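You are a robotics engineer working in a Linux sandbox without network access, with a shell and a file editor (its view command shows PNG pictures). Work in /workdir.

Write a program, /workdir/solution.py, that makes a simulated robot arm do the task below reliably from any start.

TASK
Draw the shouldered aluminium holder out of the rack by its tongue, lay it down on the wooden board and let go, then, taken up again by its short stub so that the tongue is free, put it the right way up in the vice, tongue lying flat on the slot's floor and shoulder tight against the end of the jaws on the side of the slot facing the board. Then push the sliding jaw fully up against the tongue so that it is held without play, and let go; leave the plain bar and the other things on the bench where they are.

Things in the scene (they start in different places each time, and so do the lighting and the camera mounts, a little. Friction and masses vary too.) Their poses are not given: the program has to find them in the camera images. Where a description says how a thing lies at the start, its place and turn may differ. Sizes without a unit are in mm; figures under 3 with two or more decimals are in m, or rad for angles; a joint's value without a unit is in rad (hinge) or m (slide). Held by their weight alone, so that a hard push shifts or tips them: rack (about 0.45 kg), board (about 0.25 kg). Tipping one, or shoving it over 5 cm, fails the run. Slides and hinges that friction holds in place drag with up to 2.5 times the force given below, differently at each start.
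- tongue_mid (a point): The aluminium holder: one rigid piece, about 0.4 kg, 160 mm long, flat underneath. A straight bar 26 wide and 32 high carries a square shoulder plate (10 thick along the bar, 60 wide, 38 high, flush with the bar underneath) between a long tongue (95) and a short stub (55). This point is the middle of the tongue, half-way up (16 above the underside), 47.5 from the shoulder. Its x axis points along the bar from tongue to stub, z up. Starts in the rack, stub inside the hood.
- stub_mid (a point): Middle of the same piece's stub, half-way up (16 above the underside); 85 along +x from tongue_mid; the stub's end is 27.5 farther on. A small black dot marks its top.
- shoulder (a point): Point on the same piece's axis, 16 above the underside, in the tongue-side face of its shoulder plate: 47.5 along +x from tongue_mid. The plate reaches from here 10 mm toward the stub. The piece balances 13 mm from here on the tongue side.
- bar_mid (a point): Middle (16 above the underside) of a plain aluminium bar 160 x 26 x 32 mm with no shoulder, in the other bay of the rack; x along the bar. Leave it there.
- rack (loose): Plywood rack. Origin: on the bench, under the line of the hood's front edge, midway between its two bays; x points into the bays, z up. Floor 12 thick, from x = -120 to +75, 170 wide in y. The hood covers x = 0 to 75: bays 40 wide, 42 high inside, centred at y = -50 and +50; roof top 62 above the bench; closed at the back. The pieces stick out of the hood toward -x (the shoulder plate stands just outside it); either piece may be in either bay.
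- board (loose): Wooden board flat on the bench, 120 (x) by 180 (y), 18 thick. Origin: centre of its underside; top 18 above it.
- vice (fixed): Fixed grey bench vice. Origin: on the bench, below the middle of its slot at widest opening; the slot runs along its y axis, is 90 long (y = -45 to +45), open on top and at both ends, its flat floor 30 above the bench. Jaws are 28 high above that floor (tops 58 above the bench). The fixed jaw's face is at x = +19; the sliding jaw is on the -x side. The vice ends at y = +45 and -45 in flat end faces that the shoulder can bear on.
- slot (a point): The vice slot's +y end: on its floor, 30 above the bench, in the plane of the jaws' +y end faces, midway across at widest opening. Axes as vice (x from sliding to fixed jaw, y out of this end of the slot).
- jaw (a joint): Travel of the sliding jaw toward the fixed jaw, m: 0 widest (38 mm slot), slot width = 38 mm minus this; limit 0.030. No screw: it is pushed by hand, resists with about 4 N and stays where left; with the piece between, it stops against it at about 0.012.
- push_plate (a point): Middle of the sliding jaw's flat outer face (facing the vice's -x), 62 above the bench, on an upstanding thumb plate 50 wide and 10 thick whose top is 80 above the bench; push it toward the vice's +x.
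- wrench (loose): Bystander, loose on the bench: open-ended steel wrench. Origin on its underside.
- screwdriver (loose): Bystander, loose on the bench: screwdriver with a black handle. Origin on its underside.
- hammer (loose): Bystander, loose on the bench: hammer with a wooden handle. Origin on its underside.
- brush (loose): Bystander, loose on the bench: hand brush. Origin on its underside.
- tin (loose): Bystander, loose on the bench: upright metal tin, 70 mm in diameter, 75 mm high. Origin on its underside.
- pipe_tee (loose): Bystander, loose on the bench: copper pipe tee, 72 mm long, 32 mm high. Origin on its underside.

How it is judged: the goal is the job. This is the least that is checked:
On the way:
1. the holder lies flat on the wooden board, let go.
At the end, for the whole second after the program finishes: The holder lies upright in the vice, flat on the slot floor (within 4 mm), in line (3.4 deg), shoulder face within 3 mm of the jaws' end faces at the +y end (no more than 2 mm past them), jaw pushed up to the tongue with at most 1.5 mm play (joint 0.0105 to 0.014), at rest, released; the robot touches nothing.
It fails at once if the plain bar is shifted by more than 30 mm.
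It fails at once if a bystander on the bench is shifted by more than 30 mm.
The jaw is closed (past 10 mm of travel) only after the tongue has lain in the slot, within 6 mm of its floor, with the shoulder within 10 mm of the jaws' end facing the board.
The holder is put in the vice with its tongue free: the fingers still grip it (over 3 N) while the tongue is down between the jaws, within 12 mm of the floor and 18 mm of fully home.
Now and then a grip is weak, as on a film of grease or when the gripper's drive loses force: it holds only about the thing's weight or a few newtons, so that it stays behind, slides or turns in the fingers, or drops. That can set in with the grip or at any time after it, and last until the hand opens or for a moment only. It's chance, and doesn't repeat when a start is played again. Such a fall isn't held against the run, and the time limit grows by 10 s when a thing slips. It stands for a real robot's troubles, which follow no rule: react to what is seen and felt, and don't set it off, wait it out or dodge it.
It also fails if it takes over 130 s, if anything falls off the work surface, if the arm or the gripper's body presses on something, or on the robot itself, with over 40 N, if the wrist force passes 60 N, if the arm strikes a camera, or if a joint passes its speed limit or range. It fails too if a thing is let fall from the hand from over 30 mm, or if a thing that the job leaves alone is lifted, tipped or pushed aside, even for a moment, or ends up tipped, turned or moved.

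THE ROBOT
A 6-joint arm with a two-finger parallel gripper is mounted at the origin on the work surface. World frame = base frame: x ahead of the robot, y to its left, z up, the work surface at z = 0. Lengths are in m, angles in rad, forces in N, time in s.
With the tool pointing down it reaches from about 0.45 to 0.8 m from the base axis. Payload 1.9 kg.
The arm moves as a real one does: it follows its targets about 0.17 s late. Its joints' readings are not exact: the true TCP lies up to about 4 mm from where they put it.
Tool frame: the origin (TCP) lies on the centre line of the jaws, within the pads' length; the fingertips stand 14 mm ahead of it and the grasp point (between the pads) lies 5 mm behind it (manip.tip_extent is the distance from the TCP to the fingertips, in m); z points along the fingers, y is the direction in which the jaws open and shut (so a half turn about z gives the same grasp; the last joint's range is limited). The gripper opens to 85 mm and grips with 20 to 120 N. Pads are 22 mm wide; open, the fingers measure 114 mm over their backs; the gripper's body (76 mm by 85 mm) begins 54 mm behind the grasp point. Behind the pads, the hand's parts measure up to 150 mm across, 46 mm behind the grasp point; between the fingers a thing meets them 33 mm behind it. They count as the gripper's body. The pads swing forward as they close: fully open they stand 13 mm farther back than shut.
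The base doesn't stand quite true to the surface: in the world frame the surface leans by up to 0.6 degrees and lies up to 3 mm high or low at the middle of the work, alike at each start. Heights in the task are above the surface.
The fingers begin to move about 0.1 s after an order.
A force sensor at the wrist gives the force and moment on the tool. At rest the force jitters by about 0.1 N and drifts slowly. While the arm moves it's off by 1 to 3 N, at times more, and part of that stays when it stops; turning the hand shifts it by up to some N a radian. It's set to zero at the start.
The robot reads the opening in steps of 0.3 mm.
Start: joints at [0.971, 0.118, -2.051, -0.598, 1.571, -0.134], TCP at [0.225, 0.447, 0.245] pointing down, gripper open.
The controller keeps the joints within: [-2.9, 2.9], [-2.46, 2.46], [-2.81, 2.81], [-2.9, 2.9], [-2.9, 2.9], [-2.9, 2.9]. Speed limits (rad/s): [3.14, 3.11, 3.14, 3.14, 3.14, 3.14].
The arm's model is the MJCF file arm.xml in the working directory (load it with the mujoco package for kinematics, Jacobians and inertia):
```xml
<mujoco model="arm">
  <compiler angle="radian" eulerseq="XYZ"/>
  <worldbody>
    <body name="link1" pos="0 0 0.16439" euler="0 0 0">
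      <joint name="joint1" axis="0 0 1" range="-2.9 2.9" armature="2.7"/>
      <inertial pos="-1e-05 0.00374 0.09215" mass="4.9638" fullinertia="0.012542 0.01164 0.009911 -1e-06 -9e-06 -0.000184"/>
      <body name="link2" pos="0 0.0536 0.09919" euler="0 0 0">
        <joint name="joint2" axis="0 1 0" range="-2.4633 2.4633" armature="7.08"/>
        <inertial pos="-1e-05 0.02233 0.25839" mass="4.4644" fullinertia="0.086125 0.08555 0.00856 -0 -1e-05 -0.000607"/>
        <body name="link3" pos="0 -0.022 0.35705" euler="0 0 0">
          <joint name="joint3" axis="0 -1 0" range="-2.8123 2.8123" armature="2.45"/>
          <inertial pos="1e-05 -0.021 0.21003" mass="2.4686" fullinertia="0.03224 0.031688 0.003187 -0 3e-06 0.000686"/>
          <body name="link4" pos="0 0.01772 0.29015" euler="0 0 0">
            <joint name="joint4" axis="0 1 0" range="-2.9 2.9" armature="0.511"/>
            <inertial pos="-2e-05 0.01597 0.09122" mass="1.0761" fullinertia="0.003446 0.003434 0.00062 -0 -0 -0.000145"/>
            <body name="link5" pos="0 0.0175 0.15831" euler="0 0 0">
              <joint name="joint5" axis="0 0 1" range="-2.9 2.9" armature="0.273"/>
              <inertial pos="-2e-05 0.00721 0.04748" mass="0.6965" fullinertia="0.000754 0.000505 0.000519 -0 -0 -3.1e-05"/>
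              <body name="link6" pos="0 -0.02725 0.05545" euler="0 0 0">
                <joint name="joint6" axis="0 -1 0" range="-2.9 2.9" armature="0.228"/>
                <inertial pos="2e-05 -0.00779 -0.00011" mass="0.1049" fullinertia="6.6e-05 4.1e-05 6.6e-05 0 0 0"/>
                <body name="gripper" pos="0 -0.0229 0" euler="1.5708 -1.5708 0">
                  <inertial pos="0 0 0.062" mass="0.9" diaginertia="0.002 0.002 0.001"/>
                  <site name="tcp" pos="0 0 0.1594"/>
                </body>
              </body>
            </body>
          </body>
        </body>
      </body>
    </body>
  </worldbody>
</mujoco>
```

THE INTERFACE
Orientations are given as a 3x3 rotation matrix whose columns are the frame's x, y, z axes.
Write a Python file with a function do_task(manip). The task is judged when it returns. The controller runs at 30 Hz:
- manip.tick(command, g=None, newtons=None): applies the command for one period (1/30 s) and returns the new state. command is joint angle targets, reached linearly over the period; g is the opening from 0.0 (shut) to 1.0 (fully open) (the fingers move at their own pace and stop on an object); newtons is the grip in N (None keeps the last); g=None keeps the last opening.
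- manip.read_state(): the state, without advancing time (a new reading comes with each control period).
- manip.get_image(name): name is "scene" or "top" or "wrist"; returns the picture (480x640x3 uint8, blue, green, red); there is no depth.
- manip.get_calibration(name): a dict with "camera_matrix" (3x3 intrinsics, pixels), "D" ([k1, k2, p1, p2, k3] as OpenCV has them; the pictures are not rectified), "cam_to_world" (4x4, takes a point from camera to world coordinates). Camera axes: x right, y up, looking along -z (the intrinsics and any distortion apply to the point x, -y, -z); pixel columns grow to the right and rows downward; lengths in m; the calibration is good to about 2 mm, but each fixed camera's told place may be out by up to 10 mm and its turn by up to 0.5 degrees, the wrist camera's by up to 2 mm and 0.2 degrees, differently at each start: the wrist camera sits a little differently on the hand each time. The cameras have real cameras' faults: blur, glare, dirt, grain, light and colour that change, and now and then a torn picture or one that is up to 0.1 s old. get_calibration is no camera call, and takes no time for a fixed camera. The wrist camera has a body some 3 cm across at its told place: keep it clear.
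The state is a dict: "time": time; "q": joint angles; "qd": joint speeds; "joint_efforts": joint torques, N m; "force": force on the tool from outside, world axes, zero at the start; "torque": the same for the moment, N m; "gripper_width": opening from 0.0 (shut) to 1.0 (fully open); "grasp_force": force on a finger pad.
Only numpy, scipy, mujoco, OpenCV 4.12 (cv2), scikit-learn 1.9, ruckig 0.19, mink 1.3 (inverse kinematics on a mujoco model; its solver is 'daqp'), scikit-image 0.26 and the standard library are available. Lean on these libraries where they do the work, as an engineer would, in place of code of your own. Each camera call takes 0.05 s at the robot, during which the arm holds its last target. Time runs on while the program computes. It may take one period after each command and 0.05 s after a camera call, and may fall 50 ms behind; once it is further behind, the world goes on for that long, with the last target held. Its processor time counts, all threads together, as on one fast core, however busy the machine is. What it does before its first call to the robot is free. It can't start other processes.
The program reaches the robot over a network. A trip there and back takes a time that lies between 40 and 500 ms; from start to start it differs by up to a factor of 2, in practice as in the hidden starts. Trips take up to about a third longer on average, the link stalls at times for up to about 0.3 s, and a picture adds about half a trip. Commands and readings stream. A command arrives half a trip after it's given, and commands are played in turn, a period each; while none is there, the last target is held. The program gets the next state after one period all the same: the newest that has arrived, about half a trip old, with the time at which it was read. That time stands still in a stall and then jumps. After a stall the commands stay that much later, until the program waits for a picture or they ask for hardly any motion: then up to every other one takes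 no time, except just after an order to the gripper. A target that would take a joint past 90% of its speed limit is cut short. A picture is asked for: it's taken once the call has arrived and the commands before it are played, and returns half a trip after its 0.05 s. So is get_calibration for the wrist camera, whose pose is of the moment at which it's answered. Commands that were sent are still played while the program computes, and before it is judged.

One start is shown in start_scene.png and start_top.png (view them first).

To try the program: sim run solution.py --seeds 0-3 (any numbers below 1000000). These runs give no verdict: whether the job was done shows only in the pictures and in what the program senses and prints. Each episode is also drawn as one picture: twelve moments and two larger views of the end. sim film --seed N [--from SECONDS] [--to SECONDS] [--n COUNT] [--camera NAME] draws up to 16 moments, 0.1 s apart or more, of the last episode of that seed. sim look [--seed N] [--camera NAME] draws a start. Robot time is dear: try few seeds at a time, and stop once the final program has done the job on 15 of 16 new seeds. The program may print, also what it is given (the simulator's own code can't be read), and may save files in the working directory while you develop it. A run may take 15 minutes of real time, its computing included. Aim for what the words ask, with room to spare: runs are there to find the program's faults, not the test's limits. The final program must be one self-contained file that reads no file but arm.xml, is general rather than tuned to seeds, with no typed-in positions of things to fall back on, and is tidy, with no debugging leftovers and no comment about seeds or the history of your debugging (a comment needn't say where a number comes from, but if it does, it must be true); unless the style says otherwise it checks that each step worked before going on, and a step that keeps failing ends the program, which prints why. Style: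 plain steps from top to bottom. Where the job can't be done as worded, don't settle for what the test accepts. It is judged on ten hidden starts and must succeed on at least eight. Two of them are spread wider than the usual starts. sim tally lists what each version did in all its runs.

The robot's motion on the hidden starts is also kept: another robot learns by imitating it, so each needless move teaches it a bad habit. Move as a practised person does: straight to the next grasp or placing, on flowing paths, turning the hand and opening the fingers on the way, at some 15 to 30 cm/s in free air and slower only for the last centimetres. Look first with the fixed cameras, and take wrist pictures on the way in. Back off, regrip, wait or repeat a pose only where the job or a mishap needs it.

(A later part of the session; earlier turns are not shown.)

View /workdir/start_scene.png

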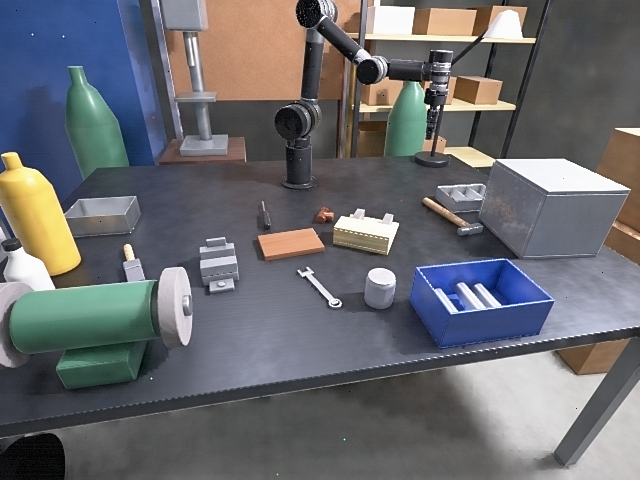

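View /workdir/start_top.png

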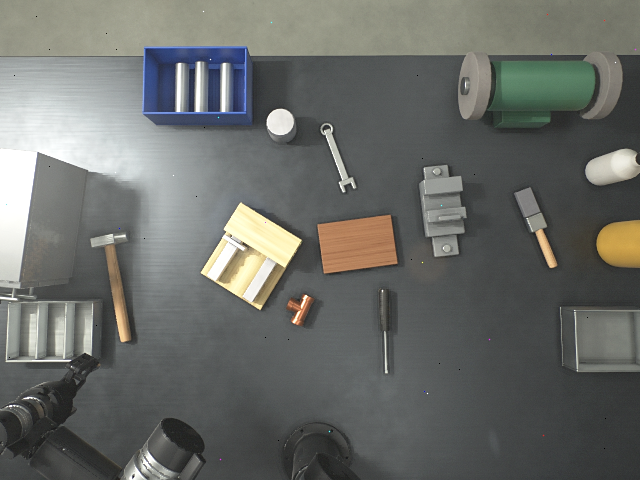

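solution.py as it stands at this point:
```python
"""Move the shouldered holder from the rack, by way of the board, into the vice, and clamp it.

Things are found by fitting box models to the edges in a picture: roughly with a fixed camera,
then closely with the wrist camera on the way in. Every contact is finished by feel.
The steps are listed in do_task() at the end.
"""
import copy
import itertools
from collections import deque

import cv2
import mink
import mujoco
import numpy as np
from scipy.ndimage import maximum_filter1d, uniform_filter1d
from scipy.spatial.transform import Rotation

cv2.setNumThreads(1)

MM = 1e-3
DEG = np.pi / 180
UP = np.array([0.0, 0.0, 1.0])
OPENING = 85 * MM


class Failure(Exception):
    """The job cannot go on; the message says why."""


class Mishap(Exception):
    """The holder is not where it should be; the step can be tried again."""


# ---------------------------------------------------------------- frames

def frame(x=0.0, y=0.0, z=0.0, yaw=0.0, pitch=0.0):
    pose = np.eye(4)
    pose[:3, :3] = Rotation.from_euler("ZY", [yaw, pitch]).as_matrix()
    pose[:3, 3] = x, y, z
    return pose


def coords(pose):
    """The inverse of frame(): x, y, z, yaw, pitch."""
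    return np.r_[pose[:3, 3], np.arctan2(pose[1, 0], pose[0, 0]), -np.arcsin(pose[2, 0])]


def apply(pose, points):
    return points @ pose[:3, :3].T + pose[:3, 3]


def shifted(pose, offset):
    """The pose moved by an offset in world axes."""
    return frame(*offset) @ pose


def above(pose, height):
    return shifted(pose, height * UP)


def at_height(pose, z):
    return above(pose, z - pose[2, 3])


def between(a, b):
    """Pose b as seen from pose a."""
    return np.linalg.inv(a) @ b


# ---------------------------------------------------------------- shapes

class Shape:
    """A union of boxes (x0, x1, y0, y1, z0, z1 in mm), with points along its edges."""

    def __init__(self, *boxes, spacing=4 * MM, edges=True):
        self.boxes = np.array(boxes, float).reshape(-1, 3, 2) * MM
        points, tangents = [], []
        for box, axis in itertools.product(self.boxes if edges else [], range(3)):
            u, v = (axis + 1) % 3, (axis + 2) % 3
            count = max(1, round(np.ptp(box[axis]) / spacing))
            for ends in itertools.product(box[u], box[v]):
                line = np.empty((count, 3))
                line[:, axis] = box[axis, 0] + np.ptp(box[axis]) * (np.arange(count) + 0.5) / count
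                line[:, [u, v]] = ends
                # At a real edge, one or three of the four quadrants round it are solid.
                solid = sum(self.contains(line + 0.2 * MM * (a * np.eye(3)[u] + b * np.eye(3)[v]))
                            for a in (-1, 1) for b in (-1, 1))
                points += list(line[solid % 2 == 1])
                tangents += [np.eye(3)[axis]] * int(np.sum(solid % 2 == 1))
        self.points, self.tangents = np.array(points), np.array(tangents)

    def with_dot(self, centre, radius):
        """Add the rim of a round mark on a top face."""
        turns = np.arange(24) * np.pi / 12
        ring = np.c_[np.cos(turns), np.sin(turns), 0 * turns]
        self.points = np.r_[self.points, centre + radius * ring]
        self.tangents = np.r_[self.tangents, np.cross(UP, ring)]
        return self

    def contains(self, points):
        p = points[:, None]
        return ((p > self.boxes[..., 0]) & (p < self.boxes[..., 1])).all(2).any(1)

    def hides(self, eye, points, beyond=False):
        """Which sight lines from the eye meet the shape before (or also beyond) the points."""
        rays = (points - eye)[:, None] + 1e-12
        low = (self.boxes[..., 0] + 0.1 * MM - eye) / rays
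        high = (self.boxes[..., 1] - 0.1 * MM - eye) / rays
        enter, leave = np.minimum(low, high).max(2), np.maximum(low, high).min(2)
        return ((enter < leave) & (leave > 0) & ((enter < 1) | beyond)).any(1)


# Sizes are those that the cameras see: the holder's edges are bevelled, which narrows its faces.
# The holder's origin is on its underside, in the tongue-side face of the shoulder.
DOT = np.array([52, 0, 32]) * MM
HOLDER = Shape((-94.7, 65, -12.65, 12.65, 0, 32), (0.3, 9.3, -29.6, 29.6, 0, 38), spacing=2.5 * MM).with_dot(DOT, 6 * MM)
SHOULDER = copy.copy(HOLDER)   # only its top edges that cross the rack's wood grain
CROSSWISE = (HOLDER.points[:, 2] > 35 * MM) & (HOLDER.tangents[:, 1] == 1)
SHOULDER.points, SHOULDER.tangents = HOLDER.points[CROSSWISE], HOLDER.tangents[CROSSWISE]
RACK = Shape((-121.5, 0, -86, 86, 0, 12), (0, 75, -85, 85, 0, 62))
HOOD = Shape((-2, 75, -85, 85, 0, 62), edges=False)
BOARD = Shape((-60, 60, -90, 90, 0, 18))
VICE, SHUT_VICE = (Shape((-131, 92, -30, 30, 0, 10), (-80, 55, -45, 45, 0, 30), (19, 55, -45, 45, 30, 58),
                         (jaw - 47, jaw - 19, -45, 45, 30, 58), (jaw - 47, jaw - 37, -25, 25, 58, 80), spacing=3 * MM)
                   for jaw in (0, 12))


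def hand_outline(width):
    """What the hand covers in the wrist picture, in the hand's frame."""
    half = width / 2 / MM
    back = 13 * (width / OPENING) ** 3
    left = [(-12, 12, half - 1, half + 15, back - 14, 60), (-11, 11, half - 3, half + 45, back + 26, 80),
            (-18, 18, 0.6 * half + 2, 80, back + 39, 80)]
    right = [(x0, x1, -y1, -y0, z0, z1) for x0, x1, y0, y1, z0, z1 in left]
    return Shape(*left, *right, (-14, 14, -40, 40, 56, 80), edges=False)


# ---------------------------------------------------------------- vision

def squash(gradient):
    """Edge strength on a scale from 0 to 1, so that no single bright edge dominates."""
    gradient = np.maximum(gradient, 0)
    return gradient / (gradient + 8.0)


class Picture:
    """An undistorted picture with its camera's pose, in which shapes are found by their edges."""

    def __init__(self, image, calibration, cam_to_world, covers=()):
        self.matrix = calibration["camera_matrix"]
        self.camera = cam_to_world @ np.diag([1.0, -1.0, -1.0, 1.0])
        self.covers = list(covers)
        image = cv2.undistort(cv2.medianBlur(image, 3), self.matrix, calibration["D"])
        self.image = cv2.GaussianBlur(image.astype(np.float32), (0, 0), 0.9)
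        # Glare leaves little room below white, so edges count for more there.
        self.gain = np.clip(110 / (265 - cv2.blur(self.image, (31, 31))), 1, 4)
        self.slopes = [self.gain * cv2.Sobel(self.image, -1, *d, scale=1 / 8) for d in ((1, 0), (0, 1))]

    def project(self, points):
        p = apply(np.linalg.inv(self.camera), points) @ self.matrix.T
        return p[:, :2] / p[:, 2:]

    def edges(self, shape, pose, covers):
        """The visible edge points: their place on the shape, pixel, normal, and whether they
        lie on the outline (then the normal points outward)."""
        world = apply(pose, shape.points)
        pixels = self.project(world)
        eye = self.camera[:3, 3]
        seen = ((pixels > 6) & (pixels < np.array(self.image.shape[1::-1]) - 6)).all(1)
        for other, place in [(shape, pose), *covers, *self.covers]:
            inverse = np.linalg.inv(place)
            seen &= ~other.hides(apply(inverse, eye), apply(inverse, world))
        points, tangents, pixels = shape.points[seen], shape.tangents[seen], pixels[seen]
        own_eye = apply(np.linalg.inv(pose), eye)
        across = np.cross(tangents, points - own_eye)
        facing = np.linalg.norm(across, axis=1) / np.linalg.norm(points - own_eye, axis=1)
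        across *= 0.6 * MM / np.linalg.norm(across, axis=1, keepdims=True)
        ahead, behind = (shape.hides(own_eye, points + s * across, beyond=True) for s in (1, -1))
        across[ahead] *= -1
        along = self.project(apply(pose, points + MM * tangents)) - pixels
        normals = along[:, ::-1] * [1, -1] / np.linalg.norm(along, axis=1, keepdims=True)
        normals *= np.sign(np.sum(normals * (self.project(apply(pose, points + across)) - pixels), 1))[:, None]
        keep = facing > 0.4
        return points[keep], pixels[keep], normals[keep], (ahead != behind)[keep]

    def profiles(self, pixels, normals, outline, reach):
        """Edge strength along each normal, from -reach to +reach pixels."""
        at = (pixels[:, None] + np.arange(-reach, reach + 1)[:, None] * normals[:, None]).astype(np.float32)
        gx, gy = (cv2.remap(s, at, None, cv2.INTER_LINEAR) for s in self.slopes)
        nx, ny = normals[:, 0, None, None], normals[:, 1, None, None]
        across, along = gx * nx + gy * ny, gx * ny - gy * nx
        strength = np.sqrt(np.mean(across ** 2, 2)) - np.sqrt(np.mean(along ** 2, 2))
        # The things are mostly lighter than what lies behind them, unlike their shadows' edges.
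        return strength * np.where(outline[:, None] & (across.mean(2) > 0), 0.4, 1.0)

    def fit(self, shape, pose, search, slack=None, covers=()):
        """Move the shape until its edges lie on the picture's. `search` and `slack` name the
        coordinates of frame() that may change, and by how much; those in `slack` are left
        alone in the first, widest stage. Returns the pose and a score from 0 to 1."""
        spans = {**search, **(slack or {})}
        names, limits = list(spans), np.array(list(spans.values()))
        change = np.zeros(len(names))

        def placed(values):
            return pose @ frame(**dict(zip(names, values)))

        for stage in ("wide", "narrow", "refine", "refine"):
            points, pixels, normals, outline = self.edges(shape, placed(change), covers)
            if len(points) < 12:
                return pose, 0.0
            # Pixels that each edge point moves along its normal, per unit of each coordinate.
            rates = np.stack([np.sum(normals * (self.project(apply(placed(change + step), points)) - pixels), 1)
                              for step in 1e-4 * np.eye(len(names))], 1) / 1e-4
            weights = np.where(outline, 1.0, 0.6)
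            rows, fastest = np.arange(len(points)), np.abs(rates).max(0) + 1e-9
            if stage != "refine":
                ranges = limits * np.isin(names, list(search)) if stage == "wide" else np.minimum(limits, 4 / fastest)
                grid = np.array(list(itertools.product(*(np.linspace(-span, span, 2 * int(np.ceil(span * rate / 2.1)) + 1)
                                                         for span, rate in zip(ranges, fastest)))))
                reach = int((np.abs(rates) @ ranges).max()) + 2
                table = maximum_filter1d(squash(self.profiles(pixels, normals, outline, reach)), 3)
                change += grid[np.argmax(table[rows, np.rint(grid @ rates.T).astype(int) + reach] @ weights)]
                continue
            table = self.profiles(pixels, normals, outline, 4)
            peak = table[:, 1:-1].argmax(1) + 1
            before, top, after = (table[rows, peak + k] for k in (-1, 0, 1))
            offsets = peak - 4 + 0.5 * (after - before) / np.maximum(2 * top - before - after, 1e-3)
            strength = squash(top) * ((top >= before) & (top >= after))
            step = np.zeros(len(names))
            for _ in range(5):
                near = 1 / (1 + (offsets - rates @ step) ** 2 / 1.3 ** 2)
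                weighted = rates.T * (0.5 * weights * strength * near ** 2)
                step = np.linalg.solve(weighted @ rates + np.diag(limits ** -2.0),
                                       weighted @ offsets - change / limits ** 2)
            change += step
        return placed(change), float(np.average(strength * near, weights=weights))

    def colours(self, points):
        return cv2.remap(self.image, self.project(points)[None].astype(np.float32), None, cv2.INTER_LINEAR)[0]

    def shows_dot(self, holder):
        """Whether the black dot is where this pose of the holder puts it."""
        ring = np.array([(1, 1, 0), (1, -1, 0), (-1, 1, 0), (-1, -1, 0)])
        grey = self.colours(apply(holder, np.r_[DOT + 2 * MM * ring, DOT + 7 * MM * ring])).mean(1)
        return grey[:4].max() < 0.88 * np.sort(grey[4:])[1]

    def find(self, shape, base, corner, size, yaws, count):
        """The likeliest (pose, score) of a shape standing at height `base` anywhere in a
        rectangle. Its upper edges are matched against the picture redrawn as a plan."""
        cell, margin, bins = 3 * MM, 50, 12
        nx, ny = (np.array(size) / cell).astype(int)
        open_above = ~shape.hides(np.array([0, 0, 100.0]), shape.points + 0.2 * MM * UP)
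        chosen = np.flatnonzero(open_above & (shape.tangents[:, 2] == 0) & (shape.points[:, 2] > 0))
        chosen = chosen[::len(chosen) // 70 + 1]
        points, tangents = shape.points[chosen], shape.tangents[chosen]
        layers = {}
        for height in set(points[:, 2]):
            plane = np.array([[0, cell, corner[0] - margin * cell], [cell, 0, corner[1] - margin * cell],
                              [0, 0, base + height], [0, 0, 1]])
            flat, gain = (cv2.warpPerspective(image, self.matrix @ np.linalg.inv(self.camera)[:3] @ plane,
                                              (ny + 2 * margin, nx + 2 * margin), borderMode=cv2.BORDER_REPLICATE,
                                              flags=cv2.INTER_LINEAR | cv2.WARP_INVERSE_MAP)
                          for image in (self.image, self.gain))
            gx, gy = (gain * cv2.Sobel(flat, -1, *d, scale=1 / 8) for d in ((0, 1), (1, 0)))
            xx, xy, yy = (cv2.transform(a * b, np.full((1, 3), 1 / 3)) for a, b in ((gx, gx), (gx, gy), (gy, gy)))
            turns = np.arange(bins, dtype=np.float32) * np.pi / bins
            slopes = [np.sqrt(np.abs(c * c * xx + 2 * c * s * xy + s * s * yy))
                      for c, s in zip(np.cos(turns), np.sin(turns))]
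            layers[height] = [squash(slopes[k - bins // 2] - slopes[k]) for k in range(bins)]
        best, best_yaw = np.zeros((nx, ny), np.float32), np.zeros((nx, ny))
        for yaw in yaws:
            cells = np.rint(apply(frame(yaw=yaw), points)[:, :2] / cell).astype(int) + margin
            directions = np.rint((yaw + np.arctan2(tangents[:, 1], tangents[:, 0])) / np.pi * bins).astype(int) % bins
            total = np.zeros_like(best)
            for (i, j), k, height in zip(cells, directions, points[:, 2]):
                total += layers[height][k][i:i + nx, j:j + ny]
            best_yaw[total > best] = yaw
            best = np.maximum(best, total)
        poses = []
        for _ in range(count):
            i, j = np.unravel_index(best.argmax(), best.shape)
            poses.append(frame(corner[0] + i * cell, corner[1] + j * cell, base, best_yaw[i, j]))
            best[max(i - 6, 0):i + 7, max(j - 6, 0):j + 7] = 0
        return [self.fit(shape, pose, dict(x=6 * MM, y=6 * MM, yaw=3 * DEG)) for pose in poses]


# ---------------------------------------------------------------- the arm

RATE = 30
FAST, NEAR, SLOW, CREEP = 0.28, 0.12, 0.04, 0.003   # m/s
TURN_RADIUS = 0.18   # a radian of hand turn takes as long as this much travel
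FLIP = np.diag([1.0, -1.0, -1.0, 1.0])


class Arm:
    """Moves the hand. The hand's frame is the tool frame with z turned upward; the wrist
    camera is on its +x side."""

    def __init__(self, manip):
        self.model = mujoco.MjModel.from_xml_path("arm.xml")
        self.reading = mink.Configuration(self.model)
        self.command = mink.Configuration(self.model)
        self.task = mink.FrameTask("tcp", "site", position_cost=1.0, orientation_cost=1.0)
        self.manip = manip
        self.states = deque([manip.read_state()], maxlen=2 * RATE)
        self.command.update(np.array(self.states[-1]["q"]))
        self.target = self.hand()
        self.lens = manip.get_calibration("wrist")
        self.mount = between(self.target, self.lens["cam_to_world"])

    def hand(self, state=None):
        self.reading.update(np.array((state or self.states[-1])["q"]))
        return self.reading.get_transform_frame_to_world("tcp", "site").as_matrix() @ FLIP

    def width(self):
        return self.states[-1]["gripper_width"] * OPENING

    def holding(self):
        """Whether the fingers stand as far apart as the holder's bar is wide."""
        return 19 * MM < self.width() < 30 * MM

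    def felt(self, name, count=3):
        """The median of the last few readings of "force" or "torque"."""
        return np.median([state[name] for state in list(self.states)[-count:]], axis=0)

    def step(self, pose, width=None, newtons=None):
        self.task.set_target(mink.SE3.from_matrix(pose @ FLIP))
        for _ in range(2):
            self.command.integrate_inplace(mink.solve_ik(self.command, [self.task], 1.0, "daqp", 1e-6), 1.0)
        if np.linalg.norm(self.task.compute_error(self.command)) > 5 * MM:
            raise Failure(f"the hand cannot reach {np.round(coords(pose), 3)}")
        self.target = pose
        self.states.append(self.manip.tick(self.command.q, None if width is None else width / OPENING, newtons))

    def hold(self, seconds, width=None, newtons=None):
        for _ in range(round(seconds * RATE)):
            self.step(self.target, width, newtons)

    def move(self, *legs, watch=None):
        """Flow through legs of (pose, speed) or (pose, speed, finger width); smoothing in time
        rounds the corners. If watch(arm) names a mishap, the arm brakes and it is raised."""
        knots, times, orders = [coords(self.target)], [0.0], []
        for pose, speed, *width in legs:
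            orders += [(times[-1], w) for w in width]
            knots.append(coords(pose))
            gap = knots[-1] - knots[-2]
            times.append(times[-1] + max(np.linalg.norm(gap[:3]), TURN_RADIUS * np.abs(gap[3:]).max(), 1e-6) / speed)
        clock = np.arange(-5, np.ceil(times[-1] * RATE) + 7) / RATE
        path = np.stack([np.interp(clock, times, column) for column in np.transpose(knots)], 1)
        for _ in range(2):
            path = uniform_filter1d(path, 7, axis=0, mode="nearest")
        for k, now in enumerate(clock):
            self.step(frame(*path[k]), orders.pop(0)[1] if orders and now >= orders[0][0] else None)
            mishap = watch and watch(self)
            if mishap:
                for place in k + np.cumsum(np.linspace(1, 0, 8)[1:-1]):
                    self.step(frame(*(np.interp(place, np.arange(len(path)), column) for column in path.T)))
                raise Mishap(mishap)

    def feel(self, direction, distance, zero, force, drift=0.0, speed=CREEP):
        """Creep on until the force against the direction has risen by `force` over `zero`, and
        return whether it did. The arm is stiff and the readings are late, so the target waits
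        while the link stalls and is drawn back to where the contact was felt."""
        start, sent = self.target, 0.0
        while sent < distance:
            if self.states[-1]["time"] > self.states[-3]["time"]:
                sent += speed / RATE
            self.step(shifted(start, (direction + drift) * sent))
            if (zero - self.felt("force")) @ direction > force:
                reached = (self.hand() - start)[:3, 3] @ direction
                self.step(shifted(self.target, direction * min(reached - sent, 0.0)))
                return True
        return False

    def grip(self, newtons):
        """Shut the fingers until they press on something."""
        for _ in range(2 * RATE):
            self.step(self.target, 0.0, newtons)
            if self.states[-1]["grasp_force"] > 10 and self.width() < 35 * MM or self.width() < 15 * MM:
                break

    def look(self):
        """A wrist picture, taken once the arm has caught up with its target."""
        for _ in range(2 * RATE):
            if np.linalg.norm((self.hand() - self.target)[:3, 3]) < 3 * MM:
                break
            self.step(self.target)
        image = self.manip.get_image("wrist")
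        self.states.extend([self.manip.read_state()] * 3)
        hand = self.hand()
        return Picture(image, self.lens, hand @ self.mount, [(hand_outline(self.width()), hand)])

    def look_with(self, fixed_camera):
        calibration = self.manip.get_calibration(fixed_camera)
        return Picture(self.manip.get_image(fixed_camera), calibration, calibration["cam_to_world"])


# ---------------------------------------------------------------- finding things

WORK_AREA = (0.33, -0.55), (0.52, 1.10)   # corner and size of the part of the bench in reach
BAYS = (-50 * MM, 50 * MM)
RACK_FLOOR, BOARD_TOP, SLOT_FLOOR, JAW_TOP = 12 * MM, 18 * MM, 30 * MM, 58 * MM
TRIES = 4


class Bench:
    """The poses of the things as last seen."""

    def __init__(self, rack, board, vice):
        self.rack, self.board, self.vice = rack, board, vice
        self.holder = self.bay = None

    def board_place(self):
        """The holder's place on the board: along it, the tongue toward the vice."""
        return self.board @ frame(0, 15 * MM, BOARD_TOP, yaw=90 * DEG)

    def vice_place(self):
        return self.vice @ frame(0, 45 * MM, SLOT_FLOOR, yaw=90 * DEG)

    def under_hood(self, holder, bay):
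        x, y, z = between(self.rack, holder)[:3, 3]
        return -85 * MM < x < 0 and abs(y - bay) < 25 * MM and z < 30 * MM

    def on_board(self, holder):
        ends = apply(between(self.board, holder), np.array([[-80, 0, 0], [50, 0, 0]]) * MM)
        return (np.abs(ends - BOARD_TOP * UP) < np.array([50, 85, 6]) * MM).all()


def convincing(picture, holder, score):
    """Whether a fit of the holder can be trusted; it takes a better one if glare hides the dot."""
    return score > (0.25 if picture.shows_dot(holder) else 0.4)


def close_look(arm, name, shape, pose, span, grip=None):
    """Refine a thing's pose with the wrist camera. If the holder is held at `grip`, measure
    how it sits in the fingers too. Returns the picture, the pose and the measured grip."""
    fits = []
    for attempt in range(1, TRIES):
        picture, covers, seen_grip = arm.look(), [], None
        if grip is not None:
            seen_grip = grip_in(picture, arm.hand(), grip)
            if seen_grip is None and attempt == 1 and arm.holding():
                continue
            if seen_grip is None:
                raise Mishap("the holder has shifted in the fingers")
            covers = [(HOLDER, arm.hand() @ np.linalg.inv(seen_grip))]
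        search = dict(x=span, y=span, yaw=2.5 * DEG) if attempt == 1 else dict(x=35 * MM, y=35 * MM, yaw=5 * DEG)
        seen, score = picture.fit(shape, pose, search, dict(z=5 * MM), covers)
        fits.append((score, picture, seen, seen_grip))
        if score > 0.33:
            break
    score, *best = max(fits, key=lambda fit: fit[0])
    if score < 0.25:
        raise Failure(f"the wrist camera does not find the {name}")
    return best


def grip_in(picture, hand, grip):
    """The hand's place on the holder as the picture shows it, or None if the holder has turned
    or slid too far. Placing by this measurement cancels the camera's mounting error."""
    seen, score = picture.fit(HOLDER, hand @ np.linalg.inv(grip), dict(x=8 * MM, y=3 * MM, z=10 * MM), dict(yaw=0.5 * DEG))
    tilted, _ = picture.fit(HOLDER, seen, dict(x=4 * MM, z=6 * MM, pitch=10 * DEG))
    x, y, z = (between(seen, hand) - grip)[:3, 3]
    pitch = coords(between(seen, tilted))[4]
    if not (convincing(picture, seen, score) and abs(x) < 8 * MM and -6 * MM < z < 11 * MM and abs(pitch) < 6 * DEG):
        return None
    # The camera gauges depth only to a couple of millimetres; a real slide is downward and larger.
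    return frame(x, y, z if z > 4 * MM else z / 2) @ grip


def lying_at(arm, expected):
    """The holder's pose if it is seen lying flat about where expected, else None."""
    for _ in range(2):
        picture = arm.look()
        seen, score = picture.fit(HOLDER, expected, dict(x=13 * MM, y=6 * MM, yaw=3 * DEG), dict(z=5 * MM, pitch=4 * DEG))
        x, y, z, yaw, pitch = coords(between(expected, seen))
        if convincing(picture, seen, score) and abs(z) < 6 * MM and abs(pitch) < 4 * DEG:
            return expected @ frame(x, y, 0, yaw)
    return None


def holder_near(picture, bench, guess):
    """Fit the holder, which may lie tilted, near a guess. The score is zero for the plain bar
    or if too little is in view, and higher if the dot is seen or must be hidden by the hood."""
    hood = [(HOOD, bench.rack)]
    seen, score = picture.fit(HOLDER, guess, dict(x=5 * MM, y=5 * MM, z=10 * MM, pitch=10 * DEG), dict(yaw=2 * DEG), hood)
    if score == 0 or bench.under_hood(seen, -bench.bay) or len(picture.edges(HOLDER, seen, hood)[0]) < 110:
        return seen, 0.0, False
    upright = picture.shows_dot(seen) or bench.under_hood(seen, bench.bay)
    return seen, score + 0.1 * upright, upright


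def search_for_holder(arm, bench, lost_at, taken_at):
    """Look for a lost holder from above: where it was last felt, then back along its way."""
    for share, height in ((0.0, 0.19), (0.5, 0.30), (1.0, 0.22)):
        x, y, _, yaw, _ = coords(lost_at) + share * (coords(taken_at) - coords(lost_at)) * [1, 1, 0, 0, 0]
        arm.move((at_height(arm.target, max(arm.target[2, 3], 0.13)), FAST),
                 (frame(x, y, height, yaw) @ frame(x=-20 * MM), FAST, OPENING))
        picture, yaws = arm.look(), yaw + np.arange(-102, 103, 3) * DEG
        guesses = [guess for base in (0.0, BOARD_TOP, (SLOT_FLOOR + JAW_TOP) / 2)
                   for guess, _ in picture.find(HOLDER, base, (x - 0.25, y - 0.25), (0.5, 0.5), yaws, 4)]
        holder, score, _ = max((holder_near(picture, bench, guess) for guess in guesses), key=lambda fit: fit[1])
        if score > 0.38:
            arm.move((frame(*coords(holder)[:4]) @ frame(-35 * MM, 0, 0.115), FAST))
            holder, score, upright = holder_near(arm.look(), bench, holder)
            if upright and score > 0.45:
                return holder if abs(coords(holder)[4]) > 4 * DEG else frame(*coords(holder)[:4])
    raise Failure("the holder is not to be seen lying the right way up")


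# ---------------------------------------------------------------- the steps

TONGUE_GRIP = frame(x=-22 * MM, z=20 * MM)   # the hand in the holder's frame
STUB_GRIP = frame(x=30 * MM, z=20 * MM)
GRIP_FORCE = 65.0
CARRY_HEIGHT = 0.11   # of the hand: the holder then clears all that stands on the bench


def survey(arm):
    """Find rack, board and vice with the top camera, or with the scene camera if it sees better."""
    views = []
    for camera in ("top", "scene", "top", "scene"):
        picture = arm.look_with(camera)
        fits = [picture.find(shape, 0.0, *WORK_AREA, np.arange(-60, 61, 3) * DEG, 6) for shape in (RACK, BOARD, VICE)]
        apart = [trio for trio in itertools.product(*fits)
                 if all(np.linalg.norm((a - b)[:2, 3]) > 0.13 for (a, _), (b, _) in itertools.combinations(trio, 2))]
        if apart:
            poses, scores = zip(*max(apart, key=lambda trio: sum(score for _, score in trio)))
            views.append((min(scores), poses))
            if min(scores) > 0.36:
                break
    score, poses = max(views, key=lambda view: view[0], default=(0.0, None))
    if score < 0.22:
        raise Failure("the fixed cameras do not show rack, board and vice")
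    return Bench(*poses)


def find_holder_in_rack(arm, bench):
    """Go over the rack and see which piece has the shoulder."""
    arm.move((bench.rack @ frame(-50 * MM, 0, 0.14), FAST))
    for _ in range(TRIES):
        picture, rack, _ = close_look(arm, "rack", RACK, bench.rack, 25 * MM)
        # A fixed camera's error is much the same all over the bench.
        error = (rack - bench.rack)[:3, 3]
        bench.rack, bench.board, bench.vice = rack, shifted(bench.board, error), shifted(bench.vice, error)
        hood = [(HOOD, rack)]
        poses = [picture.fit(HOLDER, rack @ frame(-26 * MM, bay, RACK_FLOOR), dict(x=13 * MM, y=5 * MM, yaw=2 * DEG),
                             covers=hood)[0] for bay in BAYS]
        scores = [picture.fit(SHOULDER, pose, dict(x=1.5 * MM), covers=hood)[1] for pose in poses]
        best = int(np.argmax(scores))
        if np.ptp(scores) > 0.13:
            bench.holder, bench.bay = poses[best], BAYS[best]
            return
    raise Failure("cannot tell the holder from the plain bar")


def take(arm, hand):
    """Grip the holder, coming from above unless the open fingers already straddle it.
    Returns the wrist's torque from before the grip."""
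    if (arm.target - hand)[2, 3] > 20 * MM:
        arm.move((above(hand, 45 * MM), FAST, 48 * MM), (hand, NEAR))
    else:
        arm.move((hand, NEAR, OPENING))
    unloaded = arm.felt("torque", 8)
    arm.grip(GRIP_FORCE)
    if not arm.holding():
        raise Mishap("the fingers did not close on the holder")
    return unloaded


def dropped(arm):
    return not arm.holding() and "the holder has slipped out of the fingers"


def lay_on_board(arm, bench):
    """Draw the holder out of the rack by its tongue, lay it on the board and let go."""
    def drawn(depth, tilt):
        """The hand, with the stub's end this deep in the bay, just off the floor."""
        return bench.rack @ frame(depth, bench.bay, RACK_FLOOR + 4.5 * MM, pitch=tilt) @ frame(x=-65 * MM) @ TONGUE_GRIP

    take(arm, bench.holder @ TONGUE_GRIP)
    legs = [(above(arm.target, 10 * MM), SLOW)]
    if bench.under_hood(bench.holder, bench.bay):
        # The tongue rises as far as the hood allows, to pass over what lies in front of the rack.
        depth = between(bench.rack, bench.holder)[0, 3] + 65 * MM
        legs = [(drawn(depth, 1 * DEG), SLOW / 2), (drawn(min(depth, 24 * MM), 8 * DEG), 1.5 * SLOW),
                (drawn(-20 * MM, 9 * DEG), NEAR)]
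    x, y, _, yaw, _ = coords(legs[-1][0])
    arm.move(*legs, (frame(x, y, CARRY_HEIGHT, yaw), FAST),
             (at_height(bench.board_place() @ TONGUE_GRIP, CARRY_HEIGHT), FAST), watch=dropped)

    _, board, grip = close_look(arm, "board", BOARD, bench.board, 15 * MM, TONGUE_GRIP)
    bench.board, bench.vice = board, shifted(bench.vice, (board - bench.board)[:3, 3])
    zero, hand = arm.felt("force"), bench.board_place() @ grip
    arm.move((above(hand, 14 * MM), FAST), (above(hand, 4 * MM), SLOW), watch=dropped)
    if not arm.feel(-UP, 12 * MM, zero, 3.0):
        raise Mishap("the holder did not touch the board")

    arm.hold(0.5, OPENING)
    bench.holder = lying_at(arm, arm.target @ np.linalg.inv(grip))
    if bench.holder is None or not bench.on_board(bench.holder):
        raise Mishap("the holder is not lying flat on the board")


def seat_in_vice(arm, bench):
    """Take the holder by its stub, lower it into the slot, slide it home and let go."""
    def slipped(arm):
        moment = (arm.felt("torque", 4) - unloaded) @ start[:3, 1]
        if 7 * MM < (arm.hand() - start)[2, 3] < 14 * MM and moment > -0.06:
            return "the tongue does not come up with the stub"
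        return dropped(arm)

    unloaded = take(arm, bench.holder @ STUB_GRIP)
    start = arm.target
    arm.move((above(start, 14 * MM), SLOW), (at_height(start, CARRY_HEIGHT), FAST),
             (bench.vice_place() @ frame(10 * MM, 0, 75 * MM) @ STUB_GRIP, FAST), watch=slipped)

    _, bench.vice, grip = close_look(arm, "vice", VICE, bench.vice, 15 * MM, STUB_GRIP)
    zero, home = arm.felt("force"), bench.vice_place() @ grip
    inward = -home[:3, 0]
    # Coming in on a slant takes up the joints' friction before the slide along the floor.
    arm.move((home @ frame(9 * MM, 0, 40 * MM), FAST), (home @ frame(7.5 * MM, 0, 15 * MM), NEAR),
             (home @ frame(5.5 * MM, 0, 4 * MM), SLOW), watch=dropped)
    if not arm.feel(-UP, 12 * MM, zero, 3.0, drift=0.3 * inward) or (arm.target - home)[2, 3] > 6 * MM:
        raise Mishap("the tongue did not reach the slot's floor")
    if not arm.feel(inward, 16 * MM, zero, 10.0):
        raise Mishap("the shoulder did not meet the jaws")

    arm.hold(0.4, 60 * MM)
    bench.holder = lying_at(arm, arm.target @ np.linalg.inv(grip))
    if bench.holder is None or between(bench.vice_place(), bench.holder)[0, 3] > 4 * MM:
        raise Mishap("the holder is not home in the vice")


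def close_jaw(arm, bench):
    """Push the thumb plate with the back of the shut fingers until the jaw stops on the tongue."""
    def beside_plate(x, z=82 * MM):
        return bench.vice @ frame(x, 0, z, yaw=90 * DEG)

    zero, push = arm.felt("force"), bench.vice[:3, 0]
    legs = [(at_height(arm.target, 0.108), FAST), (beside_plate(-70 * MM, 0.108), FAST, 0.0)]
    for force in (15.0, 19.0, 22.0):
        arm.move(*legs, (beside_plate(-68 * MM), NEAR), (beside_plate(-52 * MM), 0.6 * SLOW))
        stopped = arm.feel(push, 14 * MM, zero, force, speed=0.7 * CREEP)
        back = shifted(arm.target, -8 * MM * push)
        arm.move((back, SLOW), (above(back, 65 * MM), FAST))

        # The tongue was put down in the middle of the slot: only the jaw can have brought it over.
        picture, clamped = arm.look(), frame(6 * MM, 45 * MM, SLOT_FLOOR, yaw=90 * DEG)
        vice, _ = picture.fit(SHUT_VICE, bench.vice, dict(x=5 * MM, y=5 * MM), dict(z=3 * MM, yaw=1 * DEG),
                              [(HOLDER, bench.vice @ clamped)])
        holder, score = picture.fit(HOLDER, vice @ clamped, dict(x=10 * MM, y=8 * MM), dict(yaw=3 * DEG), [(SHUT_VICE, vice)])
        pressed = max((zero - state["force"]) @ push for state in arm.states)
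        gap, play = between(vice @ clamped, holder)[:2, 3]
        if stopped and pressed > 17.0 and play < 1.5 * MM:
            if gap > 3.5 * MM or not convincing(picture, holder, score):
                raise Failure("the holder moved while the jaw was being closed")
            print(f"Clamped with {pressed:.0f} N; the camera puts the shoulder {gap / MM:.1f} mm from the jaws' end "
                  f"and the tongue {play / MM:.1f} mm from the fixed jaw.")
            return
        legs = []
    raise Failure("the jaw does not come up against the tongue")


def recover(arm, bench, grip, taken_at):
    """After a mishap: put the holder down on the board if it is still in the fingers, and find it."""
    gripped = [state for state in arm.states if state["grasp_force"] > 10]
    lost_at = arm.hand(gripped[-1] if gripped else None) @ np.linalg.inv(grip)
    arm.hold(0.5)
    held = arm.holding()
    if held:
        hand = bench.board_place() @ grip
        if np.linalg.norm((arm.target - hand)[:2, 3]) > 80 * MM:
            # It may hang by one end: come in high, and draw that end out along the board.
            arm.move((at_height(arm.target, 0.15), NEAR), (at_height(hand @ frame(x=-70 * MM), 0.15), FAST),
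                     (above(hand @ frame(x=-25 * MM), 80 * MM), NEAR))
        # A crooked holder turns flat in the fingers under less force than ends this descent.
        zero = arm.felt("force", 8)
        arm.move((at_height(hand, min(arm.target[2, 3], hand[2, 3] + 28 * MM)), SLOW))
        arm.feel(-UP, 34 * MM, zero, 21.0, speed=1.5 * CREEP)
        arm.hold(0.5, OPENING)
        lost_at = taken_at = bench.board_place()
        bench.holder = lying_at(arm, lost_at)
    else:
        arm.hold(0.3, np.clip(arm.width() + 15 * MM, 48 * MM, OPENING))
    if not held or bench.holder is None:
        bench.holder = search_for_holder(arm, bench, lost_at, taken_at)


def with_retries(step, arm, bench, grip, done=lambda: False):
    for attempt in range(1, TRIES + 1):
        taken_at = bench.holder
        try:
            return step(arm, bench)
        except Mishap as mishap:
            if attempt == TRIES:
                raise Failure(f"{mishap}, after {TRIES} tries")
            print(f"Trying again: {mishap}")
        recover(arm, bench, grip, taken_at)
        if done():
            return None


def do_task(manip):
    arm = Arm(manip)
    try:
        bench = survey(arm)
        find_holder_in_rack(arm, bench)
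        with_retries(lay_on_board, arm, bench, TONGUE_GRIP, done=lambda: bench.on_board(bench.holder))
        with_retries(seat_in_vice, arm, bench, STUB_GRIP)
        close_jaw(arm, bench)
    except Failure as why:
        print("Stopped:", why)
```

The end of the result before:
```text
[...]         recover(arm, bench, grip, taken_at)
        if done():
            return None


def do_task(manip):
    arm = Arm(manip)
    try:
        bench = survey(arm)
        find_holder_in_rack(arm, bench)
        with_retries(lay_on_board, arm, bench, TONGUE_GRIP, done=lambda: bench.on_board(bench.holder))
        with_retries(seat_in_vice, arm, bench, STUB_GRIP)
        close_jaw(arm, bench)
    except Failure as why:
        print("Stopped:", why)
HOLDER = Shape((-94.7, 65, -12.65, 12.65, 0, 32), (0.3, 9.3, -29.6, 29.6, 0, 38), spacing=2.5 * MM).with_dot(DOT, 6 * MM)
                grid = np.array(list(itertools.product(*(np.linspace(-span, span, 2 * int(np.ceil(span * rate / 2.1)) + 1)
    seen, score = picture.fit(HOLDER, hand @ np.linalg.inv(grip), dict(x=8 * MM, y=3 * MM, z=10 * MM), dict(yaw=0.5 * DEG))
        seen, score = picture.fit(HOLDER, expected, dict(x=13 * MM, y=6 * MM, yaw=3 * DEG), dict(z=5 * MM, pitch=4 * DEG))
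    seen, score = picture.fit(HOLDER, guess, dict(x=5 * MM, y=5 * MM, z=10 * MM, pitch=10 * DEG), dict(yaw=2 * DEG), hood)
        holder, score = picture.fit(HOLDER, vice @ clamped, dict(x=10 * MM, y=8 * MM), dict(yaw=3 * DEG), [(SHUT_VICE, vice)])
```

```bash
cd /workdir; python - <<'E'
s=open('vis.py').read()
def R(a,b):
    global s
    assert a in s,a
    s=s.replace(a,b)
R("import copy\n","import contextlib\nimport copy\n")
R("(0.3, 9.3, -29.6, 29.6, 0, 38), spacing","(0.3, 9.3, -29.6, 29.6, 0, 38),\n               spacing")
R('''                grid = np.array(list(itertools.product(*(np.linspace(-span, span, 2 * int(np.ceil(span * rate / 2.1)) + 1)
                                                         for span, rate in zip(ranges, fastest)))))
''','''                counts = 2 * np.ceil(ranges * fastest / 2.1).astype(int) + 1   # about two pixels apart
                grid = np.array(list(itertools.product(*map(np.linspace, -ranges, ranges, counts))))
''')
R("# Sizes are those that the cameras see: the holder's edges are bevelled, which narrows its faces.","# Sizes are as the cameras see them; the holder's bevelled edges, for one, narrow its faces.")
open('vis.py','w').write(s)
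s=open('rest.py').read()
R("z=10 * MM), dict(yaw=0.5 * DEG))","z=10 * MM),\n                              dict(yaw=0.5 * DEG))")
R("yaw=3 * DEG), dict(z=5 * MM, pitch=4 * DEG))","yaw=3 * DEG),\n                                  dict(z=5 * MM, pitch=4 * DEG))")
R("pitch=10 * DEG), dict(yaw=2 * DEG), hood)","pitch=10 * DEG),\n                              dict(yaw=2 * DEG), hood)")
R("dict(yaw=3 * DEG), [(SHUT_VICE, vice)])","dict(yaw=3 * DEG),\n                                    [(SHUT_VICE, vice)])")
R("drift=0.0, speed=CREEP):","drift=0.0, speed=CREEP, watch=None):")
R('''            if (zero - self.felt("force")) @ direction > force:''','''            mishap = watch and watch(self)
            if mishap:
                raise Mishap(mishap)
            if (zero - self.felt("force")) @ direction > force:''')
R('''arm.feel(-UP, 12 * MM, zero, 3.0):''','''arm.feel(-UP, 12 * MM, zero, 3.0, watch=dropped):''')
R('''    if not arm.feel(-UP, 12 * MM, zero, 3.0, drift=0.3 * inward) or (arm''','''    touched = arm.feel(-UP, 12 * MM, zero, 3.0, drift=0.3 * inward, watch=dropped)
    if not touched or (arm''')
R("zero, 10.0):","zero, 10.0, watch=dropped):")
d='''def dropped(arm):
    return not arm.holding() and "the holder has slipped out of the fingers"


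'''
R(d,'');R("# ---------------------------------------------------------------- finding things",d+"# ---------------------------------------------------------------- finding things")
R('raise Mishap("the holder has shifted','raise Mishap(dropped(arm) or "the holder has shifted')
i=s.index("def recover");j=s.index("def with_retries")
s=s[:i]+'''def put_back(arm, bench, grip):
    """Lay a holder that sits crooked in the fingers on the board, let go, and see how it lies."""
    hand = bench.board_place() @ grip
    if np.linalg.norm((arm.target - hand)[:2, 3]) > 80 * MM:
        # It may hang by one end: come in high, and draw that end out along the board.
        arm.move((at_height(arm.target, 0.15), NEAR), (at_height(hand @ frame(x=-70 * MM), 0.15), FAST),
                 (above(hand @ frame(x=-25 * MM), 80 * MM), NEAR), watch=dropped)
    zero = arm.felt("force", 8)
    arm.move((at_height(hand, min(arm.target[2, 3], hand[2, 3] + 34 * MM)), SLOW), watch=dropped)
    # It turns flat in the fingers under less force than ends this descent.
    arm.feel(-UP, 40 * MM, zero, 21.0, speed=1.5 * CREEP, watch=dropped)
    arm.hold(0.5, OPENING)
    return lying_at(arm, bench.board_place())


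def recover(arm, bench, grip, taken_at):
    """After a mishap, get the hand free and return the pose in which the holder has come to lie."""
    arm.hold(0.5)
    if arm.holding():
        with contextlib.suppress(Mishap):
            holder = put_back(arm, bench, grip)
            if holder is not None:
                return holder
    gripped = [state for state in arm.states if state["grasp_force"] > 10]
    lost_at = arm.hand(gripped[-1] if gripped else None) @ np.linalg.inv(grip)
    arm.hold(0.3, np.clip(arm.width() + 15 * MM, 48 * MM, OPENING))
    return search_for_holder(arm, bench, lost_at, taken_at)


'''+s[j:]
R("        recover(arm, bench, grip, taken_at)","        bench.holder = recover(arm, bench, grip, taken_at)")
R("done=lambda: False):\n",'done=lambda: False):\n    """Run a step; after a mishap find the holder again and repeat it, unless it is done by then."""\n')
R("            return step(arm, bench)\n","            step(arm, bench)\n            return\n");R("        if done():\n            return None","        if done():\n            return")
R("        find_holder_in_rack(arm, bench)\n        with","        find_holder_in_rack(arm, bench)\n        with")
open('rest.py','w').write(s)
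E
cat vis.py rest.py | grep -v '#DEV' > solution.py; awk 'length>120' solution.py; sim run solution.py --seeds 100-107
```

```text
seed 100: ran (32.64 s, 0.65 s of it while the program computed)
  peaks (forces smoothed over 0.04 s; joint_speed as a share of its limit): {'wrist_N': 31.13, 'joint_speed': 0.46}
  printed:
    Clamped with 25 N; the camera puts the shoulder 0.7 mm from the jaws' end and the tongue -0.3 mm from the fixed jaw.
seed 101: ran (32.13 s, 0.55 s of it while the program computed)
  peaks (forces smoothed over 0.04 s; joint_speed as a share of its limit): {'wrist_N': 29.93, 'joint_speed': 0.61}
  printed:
    Clamped with 23 N; the camera puts the shoulder 0.9 mm from the jaws' end and the tongue 0.1 mm from the fixed jaw.
seed 102: ran (30.26 s, 0.64 s of it while the program computed)
  peaks (forces smoothed over 0.04 s; joint_speed as a share of its limit): {'wrist_N': 28.65, 'joint_speed': 0.65}
  printed:
    Clamped with 22 N; the camera puts the shoulder 0.9 mm from the jaws' end and the tongue -0.1 mm from the fixed jaw.
seed 103: ran (31.68 s, 0.49 s of it while the program computed)
  peaks (forces smoothed over 0.04 s; joint_speed as a share of its limit): {'wrist_N': 28.65, 'joint_speed': 0.57}
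  printed:
    Clamped with 21 N; the camera puts the shoulder 1.0 mm from the jaws' end and the tongue -0.1 mm from the fixed jaw.
seed 104: ran (30.48 s, 0.57 s of it while the program computed)
  peaks (forces smoothed over 0.04 s; joint_speed as a share of its limit): {'wrist_N': 31.82, 'joint_speed': 0.6}
  printed:
    Clamped with 25 N; the camera puts the shoulder 1.0 mm from the jaws' end and the tongue -0.0 mm from the fixed jaw.
seed 105: ran (32.31 s, 0.48 s of it while the program computed)
  peaks (forces smoothed over 0.04 s; joint_speed as a share of its limit): {'wrist_N': 34.07, 'joint_speed': 0.57}
  printed:
    Clamped with 27 N; the camera puts the shoulder 0.8 mm from the jaws' end and the tongue -0.1 mm from the fixed jaw.
seed 106: ran (39.57 s, 1.29 s of it while the program computed)
  peaks (forces smoothed over 0.04 s; joint_speed as a share of its limit): {'wrist_N': 31.36, 'joint_speed': 0.6}
  printed:
    Trying again: the tongue does not come up with the stub
    Clamped with 25 N; the camera puts the shoulder 0.8 mm from the jaws' end and the tongue -0.2 mm from the fixed jaw.
seed 107: ran (33.09 s, 0.51 s of it while the program computed)
  peaks (forces smoothed over 0.04 s; joint_speed as a share of its limit): {'wrist_N': 33.95, 'joint_speed': 0.49}
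  printed:
    Clamped with 25 N; the camera puts the shoulder 0.6 mm from the jaws' end and the tongue -0.3 mm from the fixed jaw.
seed 100 drawn, picture: /workdir/pics/film_49_100.png
seed 101 drawn, picture: /workdir/pics/film_49_101.png
seed 102 drawn, picture: /workdir/pics/film_49_102.png
seed 103 drawn, picture: /workdir/pics/film_49_103.png
seed 104 drawn, picture: /workdir/pics/film_49_104.png
seed 105 drawn, picture: /workdir/pics/film_49_105.png
seed 106 drawn, picture: /workdir/pics/film_49_106.png
seed 107 drawn, picture: /workdir/pics/film_49_107.png
8 run
```

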